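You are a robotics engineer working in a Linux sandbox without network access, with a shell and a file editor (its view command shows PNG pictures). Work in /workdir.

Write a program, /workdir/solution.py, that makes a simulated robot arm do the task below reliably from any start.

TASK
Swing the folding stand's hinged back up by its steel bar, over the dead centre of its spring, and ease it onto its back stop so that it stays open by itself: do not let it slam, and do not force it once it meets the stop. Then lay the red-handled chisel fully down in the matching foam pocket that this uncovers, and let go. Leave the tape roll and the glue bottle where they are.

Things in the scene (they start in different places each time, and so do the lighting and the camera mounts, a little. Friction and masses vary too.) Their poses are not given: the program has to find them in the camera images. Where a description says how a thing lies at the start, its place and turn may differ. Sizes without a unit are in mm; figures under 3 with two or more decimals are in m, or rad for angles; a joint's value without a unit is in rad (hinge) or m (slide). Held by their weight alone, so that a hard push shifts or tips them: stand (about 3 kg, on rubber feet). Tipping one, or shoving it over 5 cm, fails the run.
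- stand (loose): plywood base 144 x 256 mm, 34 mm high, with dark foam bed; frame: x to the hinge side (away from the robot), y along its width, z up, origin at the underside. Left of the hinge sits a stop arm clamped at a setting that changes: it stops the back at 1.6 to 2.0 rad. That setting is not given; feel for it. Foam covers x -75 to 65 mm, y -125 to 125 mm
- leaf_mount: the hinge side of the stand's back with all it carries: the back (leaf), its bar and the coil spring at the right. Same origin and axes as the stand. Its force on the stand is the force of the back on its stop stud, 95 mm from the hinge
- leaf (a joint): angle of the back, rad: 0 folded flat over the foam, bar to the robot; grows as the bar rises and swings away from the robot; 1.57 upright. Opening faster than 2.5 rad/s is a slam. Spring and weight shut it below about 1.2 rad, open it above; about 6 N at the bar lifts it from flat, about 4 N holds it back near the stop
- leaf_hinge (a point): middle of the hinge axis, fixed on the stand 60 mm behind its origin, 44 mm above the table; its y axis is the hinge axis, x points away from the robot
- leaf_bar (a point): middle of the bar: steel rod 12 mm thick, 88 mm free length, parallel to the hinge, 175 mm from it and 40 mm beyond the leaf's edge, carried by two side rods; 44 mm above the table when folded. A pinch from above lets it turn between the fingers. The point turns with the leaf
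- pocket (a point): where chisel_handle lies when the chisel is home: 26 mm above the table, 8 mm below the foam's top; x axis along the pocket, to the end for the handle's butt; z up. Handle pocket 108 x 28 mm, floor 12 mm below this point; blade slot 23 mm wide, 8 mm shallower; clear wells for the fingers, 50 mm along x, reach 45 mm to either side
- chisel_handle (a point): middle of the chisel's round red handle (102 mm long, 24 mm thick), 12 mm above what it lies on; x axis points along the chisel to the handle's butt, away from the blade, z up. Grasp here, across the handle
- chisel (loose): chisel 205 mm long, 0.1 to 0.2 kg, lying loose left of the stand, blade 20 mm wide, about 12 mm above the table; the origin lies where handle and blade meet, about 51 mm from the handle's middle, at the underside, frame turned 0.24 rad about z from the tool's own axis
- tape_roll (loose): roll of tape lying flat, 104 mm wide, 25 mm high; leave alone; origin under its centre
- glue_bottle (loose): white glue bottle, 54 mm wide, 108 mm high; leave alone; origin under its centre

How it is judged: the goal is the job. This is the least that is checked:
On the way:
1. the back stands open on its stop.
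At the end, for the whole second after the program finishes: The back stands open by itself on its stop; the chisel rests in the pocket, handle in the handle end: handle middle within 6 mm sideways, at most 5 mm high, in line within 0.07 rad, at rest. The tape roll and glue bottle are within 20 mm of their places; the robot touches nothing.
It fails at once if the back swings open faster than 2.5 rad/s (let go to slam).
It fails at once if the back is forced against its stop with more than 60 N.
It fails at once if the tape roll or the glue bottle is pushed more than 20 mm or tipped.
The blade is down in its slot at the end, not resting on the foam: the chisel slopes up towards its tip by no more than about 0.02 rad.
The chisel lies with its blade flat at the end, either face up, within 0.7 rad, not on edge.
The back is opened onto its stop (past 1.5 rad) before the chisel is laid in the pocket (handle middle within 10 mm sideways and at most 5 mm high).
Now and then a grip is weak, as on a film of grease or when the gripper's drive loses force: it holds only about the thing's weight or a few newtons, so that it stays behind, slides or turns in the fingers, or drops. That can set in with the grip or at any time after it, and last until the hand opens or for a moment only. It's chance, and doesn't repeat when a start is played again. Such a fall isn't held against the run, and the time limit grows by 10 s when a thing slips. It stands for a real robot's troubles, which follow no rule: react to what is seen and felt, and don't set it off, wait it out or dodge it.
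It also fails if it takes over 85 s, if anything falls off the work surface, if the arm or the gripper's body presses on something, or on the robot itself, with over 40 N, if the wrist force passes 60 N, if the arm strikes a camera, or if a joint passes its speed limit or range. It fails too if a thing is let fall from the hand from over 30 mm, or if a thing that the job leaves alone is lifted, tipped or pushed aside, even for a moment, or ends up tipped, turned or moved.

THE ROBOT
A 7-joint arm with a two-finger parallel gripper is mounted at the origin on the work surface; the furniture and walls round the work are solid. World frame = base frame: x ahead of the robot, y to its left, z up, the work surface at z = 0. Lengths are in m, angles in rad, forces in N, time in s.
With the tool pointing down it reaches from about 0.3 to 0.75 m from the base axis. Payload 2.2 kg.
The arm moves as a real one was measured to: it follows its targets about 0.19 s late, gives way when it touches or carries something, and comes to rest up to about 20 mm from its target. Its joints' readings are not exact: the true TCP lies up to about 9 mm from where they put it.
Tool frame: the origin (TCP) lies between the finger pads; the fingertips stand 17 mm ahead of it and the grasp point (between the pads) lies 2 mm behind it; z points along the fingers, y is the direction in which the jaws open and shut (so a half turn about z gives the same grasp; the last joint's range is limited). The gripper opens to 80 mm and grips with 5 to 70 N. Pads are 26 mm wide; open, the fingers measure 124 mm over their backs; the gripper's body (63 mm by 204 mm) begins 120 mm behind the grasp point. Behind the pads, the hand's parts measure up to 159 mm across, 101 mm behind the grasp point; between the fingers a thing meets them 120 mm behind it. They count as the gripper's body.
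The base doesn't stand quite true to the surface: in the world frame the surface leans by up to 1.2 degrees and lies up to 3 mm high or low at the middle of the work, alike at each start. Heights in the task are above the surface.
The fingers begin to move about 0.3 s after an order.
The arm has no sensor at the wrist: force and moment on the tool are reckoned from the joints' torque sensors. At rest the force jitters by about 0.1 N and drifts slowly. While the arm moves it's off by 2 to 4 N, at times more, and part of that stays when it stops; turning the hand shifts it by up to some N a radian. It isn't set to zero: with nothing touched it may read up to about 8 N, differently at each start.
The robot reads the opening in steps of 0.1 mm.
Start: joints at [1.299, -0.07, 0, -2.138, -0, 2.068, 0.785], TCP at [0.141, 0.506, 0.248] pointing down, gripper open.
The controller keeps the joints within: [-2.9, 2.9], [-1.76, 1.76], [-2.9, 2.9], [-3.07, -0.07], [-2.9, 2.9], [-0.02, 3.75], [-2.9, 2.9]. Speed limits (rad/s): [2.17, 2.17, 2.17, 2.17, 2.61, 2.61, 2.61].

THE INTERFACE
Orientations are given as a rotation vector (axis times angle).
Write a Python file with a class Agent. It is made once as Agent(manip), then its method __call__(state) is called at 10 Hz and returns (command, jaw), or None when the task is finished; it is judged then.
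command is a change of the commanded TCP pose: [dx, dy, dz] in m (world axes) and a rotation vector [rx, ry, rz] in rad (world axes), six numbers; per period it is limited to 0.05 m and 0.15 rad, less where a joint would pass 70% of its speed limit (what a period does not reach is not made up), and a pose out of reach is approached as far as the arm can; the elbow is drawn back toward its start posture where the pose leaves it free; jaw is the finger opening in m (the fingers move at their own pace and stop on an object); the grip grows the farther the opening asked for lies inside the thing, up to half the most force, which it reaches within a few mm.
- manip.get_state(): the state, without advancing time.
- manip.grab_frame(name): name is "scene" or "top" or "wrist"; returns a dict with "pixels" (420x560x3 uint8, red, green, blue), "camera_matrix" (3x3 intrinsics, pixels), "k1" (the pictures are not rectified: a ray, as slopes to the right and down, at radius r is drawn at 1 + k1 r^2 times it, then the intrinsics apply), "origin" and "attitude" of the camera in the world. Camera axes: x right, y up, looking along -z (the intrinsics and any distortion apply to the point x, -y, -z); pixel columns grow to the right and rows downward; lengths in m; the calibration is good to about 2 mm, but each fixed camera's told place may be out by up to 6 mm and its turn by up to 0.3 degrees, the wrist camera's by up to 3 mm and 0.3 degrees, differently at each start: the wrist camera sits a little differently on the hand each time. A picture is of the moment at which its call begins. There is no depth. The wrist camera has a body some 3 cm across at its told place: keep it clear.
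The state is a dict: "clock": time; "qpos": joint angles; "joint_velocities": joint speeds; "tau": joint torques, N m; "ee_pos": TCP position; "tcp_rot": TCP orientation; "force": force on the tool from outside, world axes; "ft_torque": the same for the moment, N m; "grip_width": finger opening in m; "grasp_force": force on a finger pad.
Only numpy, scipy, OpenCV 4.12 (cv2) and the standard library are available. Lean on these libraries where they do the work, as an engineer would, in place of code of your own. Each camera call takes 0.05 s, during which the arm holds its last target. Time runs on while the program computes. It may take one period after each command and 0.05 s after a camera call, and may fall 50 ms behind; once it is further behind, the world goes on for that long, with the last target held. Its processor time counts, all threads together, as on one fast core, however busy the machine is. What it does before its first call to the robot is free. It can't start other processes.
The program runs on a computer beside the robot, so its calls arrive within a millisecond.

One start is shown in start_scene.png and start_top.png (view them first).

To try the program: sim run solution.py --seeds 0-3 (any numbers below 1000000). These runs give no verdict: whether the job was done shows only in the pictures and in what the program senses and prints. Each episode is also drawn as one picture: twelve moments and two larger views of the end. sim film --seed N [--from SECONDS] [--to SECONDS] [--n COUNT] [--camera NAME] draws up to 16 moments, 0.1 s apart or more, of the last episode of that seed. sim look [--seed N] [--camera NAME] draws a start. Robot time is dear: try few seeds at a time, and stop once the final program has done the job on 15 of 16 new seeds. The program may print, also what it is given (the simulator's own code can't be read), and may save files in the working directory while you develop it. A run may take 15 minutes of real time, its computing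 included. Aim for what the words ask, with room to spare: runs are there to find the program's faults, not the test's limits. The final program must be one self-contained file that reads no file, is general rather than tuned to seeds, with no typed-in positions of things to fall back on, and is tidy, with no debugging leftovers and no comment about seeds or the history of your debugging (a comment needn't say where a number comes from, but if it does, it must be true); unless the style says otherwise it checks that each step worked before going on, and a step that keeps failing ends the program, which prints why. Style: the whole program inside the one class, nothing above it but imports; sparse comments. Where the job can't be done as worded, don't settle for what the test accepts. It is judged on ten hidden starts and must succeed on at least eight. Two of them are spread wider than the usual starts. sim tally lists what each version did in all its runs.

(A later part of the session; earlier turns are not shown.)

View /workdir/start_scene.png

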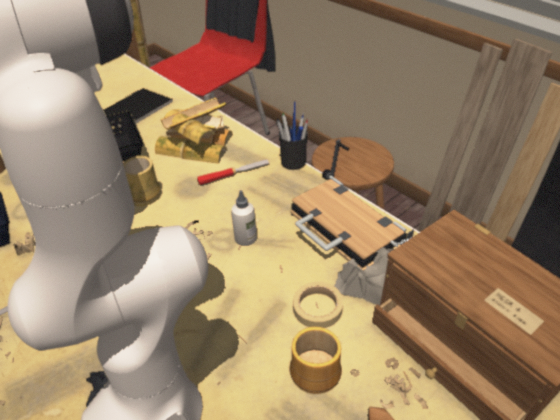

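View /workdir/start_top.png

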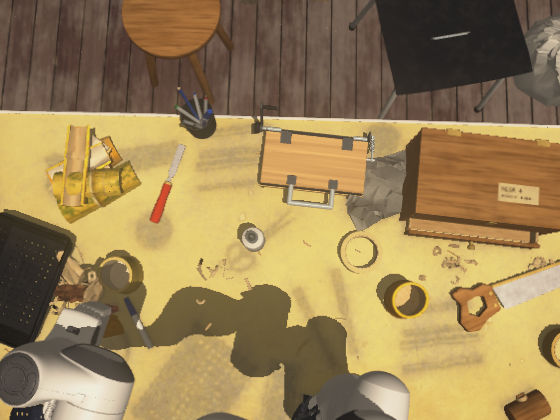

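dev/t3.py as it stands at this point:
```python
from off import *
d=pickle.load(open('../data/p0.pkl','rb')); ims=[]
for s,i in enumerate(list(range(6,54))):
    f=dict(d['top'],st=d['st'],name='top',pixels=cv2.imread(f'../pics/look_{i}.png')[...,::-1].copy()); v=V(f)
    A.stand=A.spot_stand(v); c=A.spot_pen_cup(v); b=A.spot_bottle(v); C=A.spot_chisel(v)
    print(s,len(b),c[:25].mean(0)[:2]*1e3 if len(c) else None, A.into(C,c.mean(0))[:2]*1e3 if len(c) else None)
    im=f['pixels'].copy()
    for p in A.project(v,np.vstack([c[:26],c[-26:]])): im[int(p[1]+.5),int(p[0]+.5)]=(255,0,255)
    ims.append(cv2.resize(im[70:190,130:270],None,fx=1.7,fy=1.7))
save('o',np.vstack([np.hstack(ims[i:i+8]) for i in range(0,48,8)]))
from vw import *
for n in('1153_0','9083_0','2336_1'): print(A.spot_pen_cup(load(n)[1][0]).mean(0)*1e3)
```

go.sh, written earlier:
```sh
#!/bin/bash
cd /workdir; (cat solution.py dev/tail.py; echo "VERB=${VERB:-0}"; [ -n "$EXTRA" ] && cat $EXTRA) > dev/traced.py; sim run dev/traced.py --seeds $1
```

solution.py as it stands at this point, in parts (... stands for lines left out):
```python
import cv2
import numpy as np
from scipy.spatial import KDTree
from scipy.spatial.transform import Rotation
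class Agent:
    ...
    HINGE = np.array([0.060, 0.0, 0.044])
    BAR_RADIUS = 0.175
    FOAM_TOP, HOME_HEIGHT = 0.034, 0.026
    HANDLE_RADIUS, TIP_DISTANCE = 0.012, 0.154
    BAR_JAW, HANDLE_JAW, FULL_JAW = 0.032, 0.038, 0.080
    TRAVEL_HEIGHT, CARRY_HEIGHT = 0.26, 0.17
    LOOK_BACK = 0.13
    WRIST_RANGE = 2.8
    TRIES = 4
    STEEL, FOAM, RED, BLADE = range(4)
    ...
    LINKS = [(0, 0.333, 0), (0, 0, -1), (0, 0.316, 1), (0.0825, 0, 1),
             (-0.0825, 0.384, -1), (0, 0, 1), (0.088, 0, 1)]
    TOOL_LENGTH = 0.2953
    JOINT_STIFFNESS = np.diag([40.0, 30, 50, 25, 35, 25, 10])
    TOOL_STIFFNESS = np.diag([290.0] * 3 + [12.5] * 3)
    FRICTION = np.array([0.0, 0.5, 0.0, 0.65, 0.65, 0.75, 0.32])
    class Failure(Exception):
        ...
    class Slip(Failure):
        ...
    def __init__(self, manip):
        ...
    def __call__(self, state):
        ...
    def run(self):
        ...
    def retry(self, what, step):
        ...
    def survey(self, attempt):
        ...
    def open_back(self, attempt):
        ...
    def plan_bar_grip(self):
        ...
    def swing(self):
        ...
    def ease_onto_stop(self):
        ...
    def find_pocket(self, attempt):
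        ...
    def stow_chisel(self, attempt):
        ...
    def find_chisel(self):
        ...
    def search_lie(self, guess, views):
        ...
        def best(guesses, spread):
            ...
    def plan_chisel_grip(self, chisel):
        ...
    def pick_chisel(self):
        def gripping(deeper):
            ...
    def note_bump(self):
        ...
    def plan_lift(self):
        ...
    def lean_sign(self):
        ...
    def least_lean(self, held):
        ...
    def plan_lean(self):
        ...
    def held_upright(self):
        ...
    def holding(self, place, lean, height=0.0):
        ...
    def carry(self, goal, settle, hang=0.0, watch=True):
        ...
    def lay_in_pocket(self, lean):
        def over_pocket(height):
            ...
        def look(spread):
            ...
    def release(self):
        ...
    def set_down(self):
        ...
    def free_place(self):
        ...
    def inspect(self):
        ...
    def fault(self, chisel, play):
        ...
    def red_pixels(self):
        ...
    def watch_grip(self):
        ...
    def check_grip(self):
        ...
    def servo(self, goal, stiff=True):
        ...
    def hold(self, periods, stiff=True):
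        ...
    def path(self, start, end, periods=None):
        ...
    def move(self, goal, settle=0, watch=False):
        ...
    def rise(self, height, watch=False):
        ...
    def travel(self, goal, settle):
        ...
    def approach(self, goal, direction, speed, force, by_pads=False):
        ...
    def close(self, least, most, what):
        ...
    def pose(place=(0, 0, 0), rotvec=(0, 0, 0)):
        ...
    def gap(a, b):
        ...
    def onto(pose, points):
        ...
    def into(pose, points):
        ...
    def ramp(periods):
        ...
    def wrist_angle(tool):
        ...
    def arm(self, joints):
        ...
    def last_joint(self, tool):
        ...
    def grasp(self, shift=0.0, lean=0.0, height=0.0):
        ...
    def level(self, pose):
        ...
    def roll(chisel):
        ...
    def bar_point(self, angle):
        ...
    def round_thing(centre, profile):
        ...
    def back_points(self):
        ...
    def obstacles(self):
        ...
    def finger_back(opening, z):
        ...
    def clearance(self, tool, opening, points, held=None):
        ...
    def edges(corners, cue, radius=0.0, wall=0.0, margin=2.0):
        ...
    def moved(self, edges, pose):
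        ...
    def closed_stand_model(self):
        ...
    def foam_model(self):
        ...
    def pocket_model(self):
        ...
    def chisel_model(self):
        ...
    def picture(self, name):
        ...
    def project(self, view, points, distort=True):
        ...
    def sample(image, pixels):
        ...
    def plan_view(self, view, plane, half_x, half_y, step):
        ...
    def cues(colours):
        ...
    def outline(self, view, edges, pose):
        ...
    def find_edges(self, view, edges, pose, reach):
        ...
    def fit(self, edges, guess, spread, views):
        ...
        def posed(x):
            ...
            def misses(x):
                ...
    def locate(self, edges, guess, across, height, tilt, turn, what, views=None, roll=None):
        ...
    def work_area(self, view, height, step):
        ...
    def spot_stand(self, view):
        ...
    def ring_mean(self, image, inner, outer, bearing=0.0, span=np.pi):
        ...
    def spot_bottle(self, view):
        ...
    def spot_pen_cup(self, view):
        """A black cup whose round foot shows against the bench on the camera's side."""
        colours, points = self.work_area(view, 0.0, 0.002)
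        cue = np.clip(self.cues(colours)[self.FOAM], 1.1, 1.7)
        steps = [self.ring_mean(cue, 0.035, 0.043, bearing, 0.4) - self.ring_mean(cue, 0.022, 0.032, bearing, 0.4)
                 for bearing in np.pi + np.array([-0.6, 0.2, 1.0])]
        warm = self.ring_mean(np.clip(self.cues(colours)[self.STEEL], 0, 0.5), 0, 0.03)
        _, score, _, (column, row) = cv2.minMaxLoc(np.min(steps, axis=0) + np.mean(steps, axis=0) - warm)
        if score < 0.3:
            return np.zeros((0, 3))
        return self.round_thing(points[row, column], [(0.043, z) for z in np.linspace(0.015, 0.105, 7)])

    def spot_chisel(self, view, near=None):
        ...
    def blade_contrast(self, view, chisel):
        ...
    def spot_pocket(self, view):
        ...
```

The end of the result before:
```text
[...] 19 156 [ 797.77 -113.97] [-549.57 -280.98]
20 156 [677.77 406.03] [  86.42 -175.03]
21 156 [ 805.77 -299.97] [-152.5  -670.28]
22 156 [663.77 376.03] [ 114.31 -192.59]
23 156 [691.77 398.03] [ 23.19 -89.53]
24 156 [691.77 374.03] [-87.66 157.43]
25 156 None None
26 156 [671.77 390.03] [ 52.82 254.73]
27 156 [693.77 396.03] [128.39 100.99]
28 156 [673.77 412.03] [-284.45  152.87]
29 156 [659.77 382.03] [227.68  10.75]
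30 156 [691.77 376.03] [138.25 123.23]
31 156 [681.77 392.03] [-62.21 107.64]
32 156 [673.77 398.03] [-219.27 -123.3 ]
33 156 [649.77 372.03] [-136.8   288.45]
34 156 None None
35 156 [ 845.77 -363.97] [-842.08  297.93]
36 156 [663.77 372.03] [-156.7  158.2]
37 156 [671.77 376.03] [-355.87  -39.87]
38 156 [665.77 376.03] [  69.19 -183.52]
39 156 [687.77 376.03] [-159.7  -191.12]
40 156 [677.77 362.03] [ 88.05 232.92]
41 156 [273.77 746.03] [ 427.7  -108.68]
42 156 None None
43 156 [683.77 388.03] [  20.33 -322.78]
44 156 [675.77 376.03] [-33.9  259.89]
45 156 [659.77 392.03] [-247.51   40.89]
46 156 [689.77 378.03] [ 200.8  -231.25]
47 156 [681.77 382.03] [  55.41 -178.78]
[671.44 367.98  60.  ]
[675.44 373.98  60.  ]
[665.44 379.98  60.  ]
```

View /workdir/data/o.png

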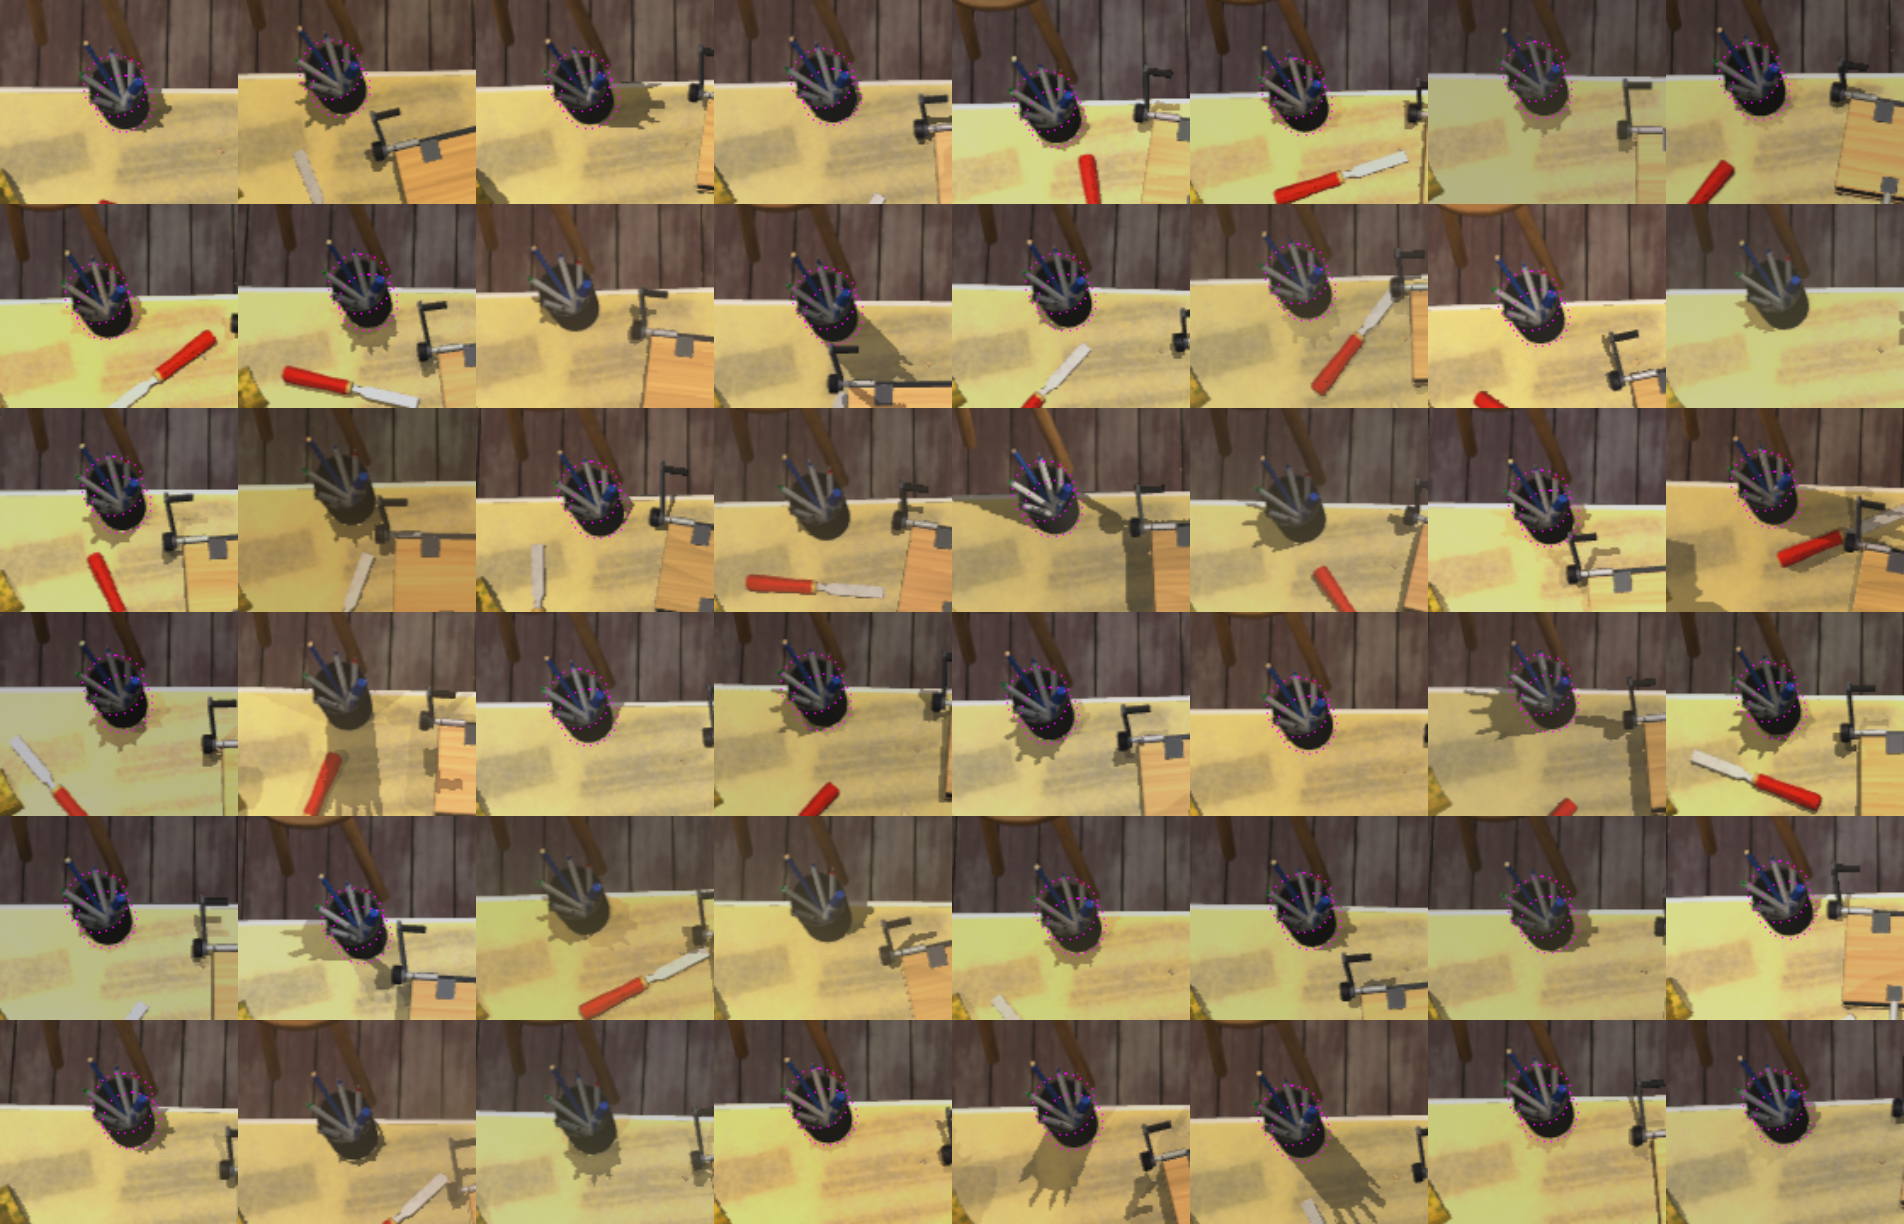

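```bash
cd /workdir; python3 - <<'E'
s=open('solution.py').read()
i=s.index("        cue = np.clip(self.cues(colours)[self.FOAM], 1.1"); j=s.index("        return self.round_thing(points[row, column], [(0.043")
s=s[:i]+'''        yellow = (colours[..., 1] - colours[..., 2]) / (colours[..., 1] + colours[..., 2] + 8)
        bench = np.clip(yellow / np.percentile(yellow, 75), 0, 0.8)
        cue = bench + 0.5 * np.log(colours[..., 1] + 10)
        steps = [self.ring_mean(cue, 0.035, 0.043, bearing, 0.4) - self.ring_mean(cue, 0.022, 0.032, bearing, 0.4)
                 for bearing in np.pi + np.array([-0.7, 0.1, 0.9])]
        scores = np.min(steps, axis=0) + np.mean(steps, axis=0) + self.ring_mean(bench, 0.036, 0.05, np.pi, 1.0)
        scores -= self.ring_mean(cue - np.median(cue), 0, 0.03)
        _, score, _, (column, row) = cv2.minMaxLoc(scores * (self.into(self.stand, points)[..., 1] > 0.1))
        print(score)
        if score < 1.4:
            return np.zeros((0, 3))
'''+s[j:]
open('solution.py','w').write(s)
E
cd dev; python3 t3.py | paste - -; sed -i '/        print(score)/d' ../solution.py
```

```text
4.131328105926514	0 156 [671.77 372.03] [  54.87 -157.13]
4.298883438110352	1 156 [695.77 404.03] [-217.82   94.43]
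4.413543701171875	2 156 [679.77 388.03] [-262.44  170.47]
4.764762878417969	3 156 [683.77 380.03] [-249.29 -133.37]
4.5884528160095215	4 156 [651.77 402.03] [112.39  34.7 ]
4.869415283203125	5 156 [669.77 386.03] [ -35.09 -118.72]
2.781538963317871	6 156 [731.77 248.03] [-197.75 -282.25]
4.863308429718018	7 156 [691.77 418.03] [162.64  35.14]
4.729555606842041	8 156 [665.77 398.03] [-53.92 122.91]
4.485982894897461	9 156 [681.77 364.03] [ -46.37 -132.14]
3.106632947921753	10 156 [675.77 410.03] [ 180.1  -113.84]
3.9497432708740234	11 156 [661.77 380.03] [-262.18  -47.3 ]
4.802237510681152	12 156 [681.77 386.03] [-182.08  -67.23]
2.986992597579956	13 156 [693.77 384.03] [ -57.76 -100.84]
4.35792350769043	14 156 [657.77 390.03] [  37.78 -147.72]
2.660719394683838	15 156 [727.77 164.03] [308.24 274.05]
4.774496555328369	16 156 [683.77 376.03] [ 97.6  -70.42]
2.475705862045288	17 156 [691.77 390.03] [-225.37  -53.23]
4.5648040771484375	18 156 [673.77 374.03] [-195.11   92.56]
2.9636011123657227	19 156 [667.77 392.03] [ -56.07 -109.54]
3.9463961124420166	20 156 [675.77 406.03] [  85.89 -173.11]
2.3921449184417725	21 156 [663.77 392.03] [126.71 -21.38]
4.151098728179932	22 156 [661.77 378.03] [ 114.13 -189.77]
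4.178811073303223	23 156 [691.77 398.03] [ 23.19 -89.53]
4.8447980880737305	24 156 [691.77 376.03] [-88.98 155.93]
2.829092025756836	25 156 [689.77 394.03] [124.37  12.06]
3.5155370235443115	26 156 [669.77 390.03] [ 52.59 252.74]
4.476244926452637	27 156 [693.77 394.03] [129.73  99.51]
4.693199157714844	28 156 [673.77 412.03] [-284.45  152.87]
4.571439743041992	29 156 [659.77 382.03] [227.68  10.75]
3.039691925048828	30 156 [691.77 374.03] [139.54 121.71]
4.444802284240723	31 156 [681.77 392.03] [-62.21 107.64]
5.065917015075684	32 156 [673.77 398.03] [-219.27 -123.3 ]
4.781030654907227	33 156 [649.77 372.03] [-136.8   288.45]
2.723764419555664	34 156 [739.77 210.03] [-211.85  -97.93]
2.406243324279785	35 156 [675.77 388.03] [-228.65 -169.08]
3.1123595237731934	36 156 [705.77 172.03] [-59.16 337.78]
4.54043436050415	37 156 [671.77 376.03] [-355.87  -39.87]
2.6612155437469482	38 156 [663.77 378.03] [  70.36 -180.95]
4.83565092086792	39 156 [687.77 376.03] [-159.7  -191.12]
3.4818227291107178	40 156 [675.77 364.03] [ 85.27 232.4 ]
2.6943089962005615	41 156 [653.77 384.03] [ -96.44 -135.46]
2.43625545501709	42 156 [721.77 730.03] [ 309.47 -234.28]
4.563283443450928	43 156 [681.77 388.03] [  20.34 -320.78]
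4.343702793121338	44 156 [675.77 376.03] [-33.9  259.89]
4.214132785797119	45 156 [659.77 392.03] [-247.51   40.89]
4.543883800506592	46 156 [689.77 378.03] [ 200.8  -231.25]
4.8095808029174805	47 156 [681.77 382.03] [  55.41 -178.78]
4.151019096374512	[671.44 367.98  60.  ]
4.3867998123168945	[675.44 373.98  60.  ]
4.2482099533081055	[665.44 379.98  60.  ]
```

```bash
cd /workdir; python3 - <<'E'
s=open('solution.py').read()
s=s.replace('''        scores -= self.ring_mean(cue - np.median(cue), 0, 0.03)
''','''        scores += 5 * cv2.dilate(np.clip(-self.cues(colours)[self.STEEL], 0, 0.3), np.ones((41, 41)))
        scores -= self.ring_mean(cue - np.median(cue), 0, 0.03)
''').replace("        if score < 1.4:","        print(score)\n        if score < 2.2:").replace("A black cup whose round foot","A black cup with blue pens, whose round foot")
open('solution.py','w').write(s)
E
cd dev; python3 t3.py | paste - - | awk '{printf "%.1f %s %s %s | ", $1,$2,$4,$5}'; sed -i '/        print(score)/d' ../solution.py; cd ..; VERB=1 dev/go.sh 23,33
```

```text
5.6 0 [671.77 372.03] | 5.8 1 [695.77 404.03] | 5.9 2 [679.77 388.03] | 6.3 3 [683.77 380.03] | 6.1 4 [651.77 402.03] | 6.4 5 [669.77 386.03] | 4.1 6 [693.77 386.03] | 6.4 7 [691.77 418.03] | 6.2 8 [665.77 398.03] | 6.0 9 [681.77 364.03] | 4.6 10 [675.77 410.03] | 5.4 11 [661.77 380.03] | 6.3 12 [681.77 386.03] | 4.5 13 [693.77 384.03] | 5.9 14 [657.77 390.03] | 4.1 15 [677.77 382.03] | 6.3 16 [683.77 376.03] | 4.0 17 [691.77 390.03] | 6.1 18 [673.77 374.03] | 4.5 19 [667.77 392.03] | 5.4 20 [675.77 406.03] | 3.9 21 [663.77 392.03] | 5.7 22 [661.77 378.03] | 5.7 23 [691.77 398.03] | 6.3 24 [691.77 376.03] | 4.3 25 [689.77 394.03] | 5.0 26 [669.77 390.03] | 6.0 27 [693.77 394.03] | 6.2 28 [673.77 412.03] | 6.1 29 [659.77 382.03] | 4.5 30 [691.77 374.03] | 5.9 31 [681.77 392.03] | 6.6 32 [673.77 398.03] | 6.3 33 [649.77 372.03] | 3.8 34 [687.77 396.03] | 3.9 35 [675.77 388.03] | 4.6 36 [661.77 370.03] | 6.0 37 [671.77 376.03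] | 4.2 38 [663.77 378.03] | 6.3 39 [687.77 376.03] | 5.0 40 [675.77 364.03] | 4.2 41 [653.77 384.03] | 3.9 42 [665.77 386.03] | 6.1 43 [681.77 388.03] | 5.8 44 [675.77 376.03] | 5.7 45 [659.77 392.03] | 6.0 46 [689.77 378.03] | 6.3 47 [681.77 382.03] | 5.7 [671.44 60. ] | 5.9 [675.44 60. ] | 5.7 [665.44 60. ] | seed 23: ran (50.64 s, 0.89 s of it while the program computed)
  peaks (forces smoothed over 0.04 s; joint_speed as a share of its limit): {'wrist_N': 8.93, 'joint_speed': 0.46}
  printed:
      0.0 the stand [519.1, 112.5, -0.0, -0.0, 0.0, -153.4] 0.92
      2.7 the folded stand [526.2, 114.0, 6.0, 3.3, 11.4, -138.4] 0.91
      3.9 the folded stand [524.9, 115.3, 5.3, 1.8, 11.4, -137.2] 0.93
      6.2 the held bar [524.1, 116.2, 5.3, 1.3, 11.2, -136.5] 0.94
    15.1 s, the back rests on its stop at 1.86 rad
      16.8 the foam [528.1, 109.5, 5.9, -0.4, 6.5, -142.8] 0.97
      16.8 the pocket [515.7, 164.9, 32.0, 6.5, 0.4, 1428.1] 0.99
      pocket [-20.2, 53.1, 26.0, -0.0, 0.0, 1570.9]
      18.2 the chisel [606.4, 312.6, 17.5, 5.7, -3.7, 2004.8] 0.77
      18.2 lie [159.1, -68.8, -14.1, 0.0, -0.5, 576.7] tip [-152.8  -14.1]
      20.1 the chisel [604.4, 313.5, 17.6, 5.7, -4.6, 2004.2] 0.74
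      25.0 in hand [7.0, -0.4, -2.5, 243.0, -262.0, -3.8] w=18.3
    30.9 s, stowing the chisel: the chisel moved in the fingers
      32.9 the chisel [494.3, 422.8, 16.9, -24.3, -18.5, 2008.3] 0.98
      32.9 lie [252.2, 57.8, -15.4, -29.9, -15.2, 580.3] tip [-26.7 -17.8]
      35.0 the chisel [492.0, 423.6, 17.7, -24.3, -18.1, 2010.7] 0.98
      39.2 in hand [4.0, -0.3, -6.2, -26.7, -13.5, -12.4] w=18.6
      lean -0.05 camshift 0.1 q7 -0.53
      41.3 in hand [4.1, -0.1, -6.5, -26.9, -15.4, -13.6] w=18.6
      41.3 the open stand [526.5, 113.3, 5.8, -0.6, 5.8, -138.9] 0.86
      42.6 in hand [4.2, -0.2, -6.0, -26.7, -13.5, -13.3] w=18.6
      42.6 the open stand [525.7, 114.2, 6.0, -0.9, 5.1, -137.0] 0.89
      45.8 in hand [4.1, -0.1, -6.3, -26.7, -14.4, -12.6] w=18.6
      45.8 the open stand [525.1, 114.6, 6.0, -1.1, 4.5, -136.9] 0.93
      45.8 lie [-0.3, -1.1, -1.2, -76.9, -3.0, 0.2] tip [-1.2 -1.6]
      48.0 the open stand [523.9, 114.9, 6.5, 0.9, 3.0, -136.4] 0.89
      49.1 the open stand [527.2, 108.7, 4.8, -1.0, 4.1, -141.5] 0.98
      49.1 the laid chisel [513.6, 170.7, 33.9, -70.1, -19.1, 1434.8] 0.96
      49.1 lie [0.8, -1.1, 1.9, -74.6, -20.2, 1.0] tip [-1.2 -1.2]
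    Done: the back is open and the chisel lies in its pocket.
    saved run_1153_1
seed 33: ran (41.59 s, 0.44 s of it while the program computed)
  peaks (forces smoothed over 0.04 s; joint_speed as a share of its limit): {'wrist_N': 7.2, 'joint_speed': 0.51}
  printed:
      0.0 the stand [531.2, 173.6, -0.0, -0.0, 0.0, -73.8] 0.90
      2.5 the folded stand [537.8, 175.6, 3.2, 5.6, 19.1, -60.7] 0.84
      3.7 the folded stand [536.8, 176.5, 2.6, 5.4, 19.5, -57.4] 0.91
      6.0 the held bar [535.9, 177.0, 2.5, 5.1, 19.4, -57.4] 0.90
    15.7 s, the back rests on its stop at 1.97 rad
      17.5 the foam [540.4, 171.7, 2.7, 3.2, 16.1, -62.8] 0.99
      17.5 the pocket [523.9, 226.1, 29.2, 16.1, -3.2, 1507.9] 0.99
      pocket [-20.3, 53.3, 26.0, -0.0, 0.0, 1570.7]
      21.5 the chisel [387.0, 225.2, 11.9, -15.8, 3.2, -1547.7] 0.93
      21.5 lie [-9.5, 136.3, -19.5, 0.0, -1.3, -3055.6] tip [149.5 -19.7]
      23.3 the chisel [385.2, 226.0, 13.8, -15.8, 2.1, -1545.7] 0.93
      27.3 in hand [3.5, -0.4, -10.2, 118.2, -2.9, 7.0] w=20.2
      lean -0.1182068972143635 camshift 0.6 q7 2.77
      32.3 in hand [3.5, -0.2, -10.3, 117.9, -2.8, 6.4] w=20.2
      32.3 the open stand [539.2, 175.1, 2.9, 4.7, 15.0, -58.0] 0.81
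      33.5 in hand [3.5, -0.2, -10.2, 117.8, -2.7, 5.9] w=20.2
      33.5 the open stand [538.3, 175.8, 3.5, 4.6, 14.2, -56.9] 0.83
      36.7 in hand [3.6, -0.2, -9.8, 117.8, -2.2, 5.8] w=20.2
      36.7 the open stand [537.8, 176.1, 3.5, 4.5, 13.2, -56.1] 0.90
      36.7 lie [0.5, -0.2, -1.4, -0.1, -1.4, -0.7] tip [-0.1 -1.6]
      38.9 the open stand [537.1, 176.4, 4.3, 7.4, 10.3, -54.8] 0.91
      40.1 the open stand [539.9, 170.9, 2.3, 4.7, 12.4, -62.2] 0.98
      40.1 the laid chisel [520.5, 231.8, 31.3, -95.4, -22.8, 1516.4] 0.95
      40.1 lie [1.5, 0.4, 1.2, -108.7, -18.3, 2.1] tip [ 0.1 -1.6]
    Done: the back is open and the chisel lies in its pocket.
    saved run_6775_0
seed 23 drawn, picture: /workdir/pics/film_9_23.png
seed 33 drawn, picture: /workdir/pics/film_9_33.png
2 run
```

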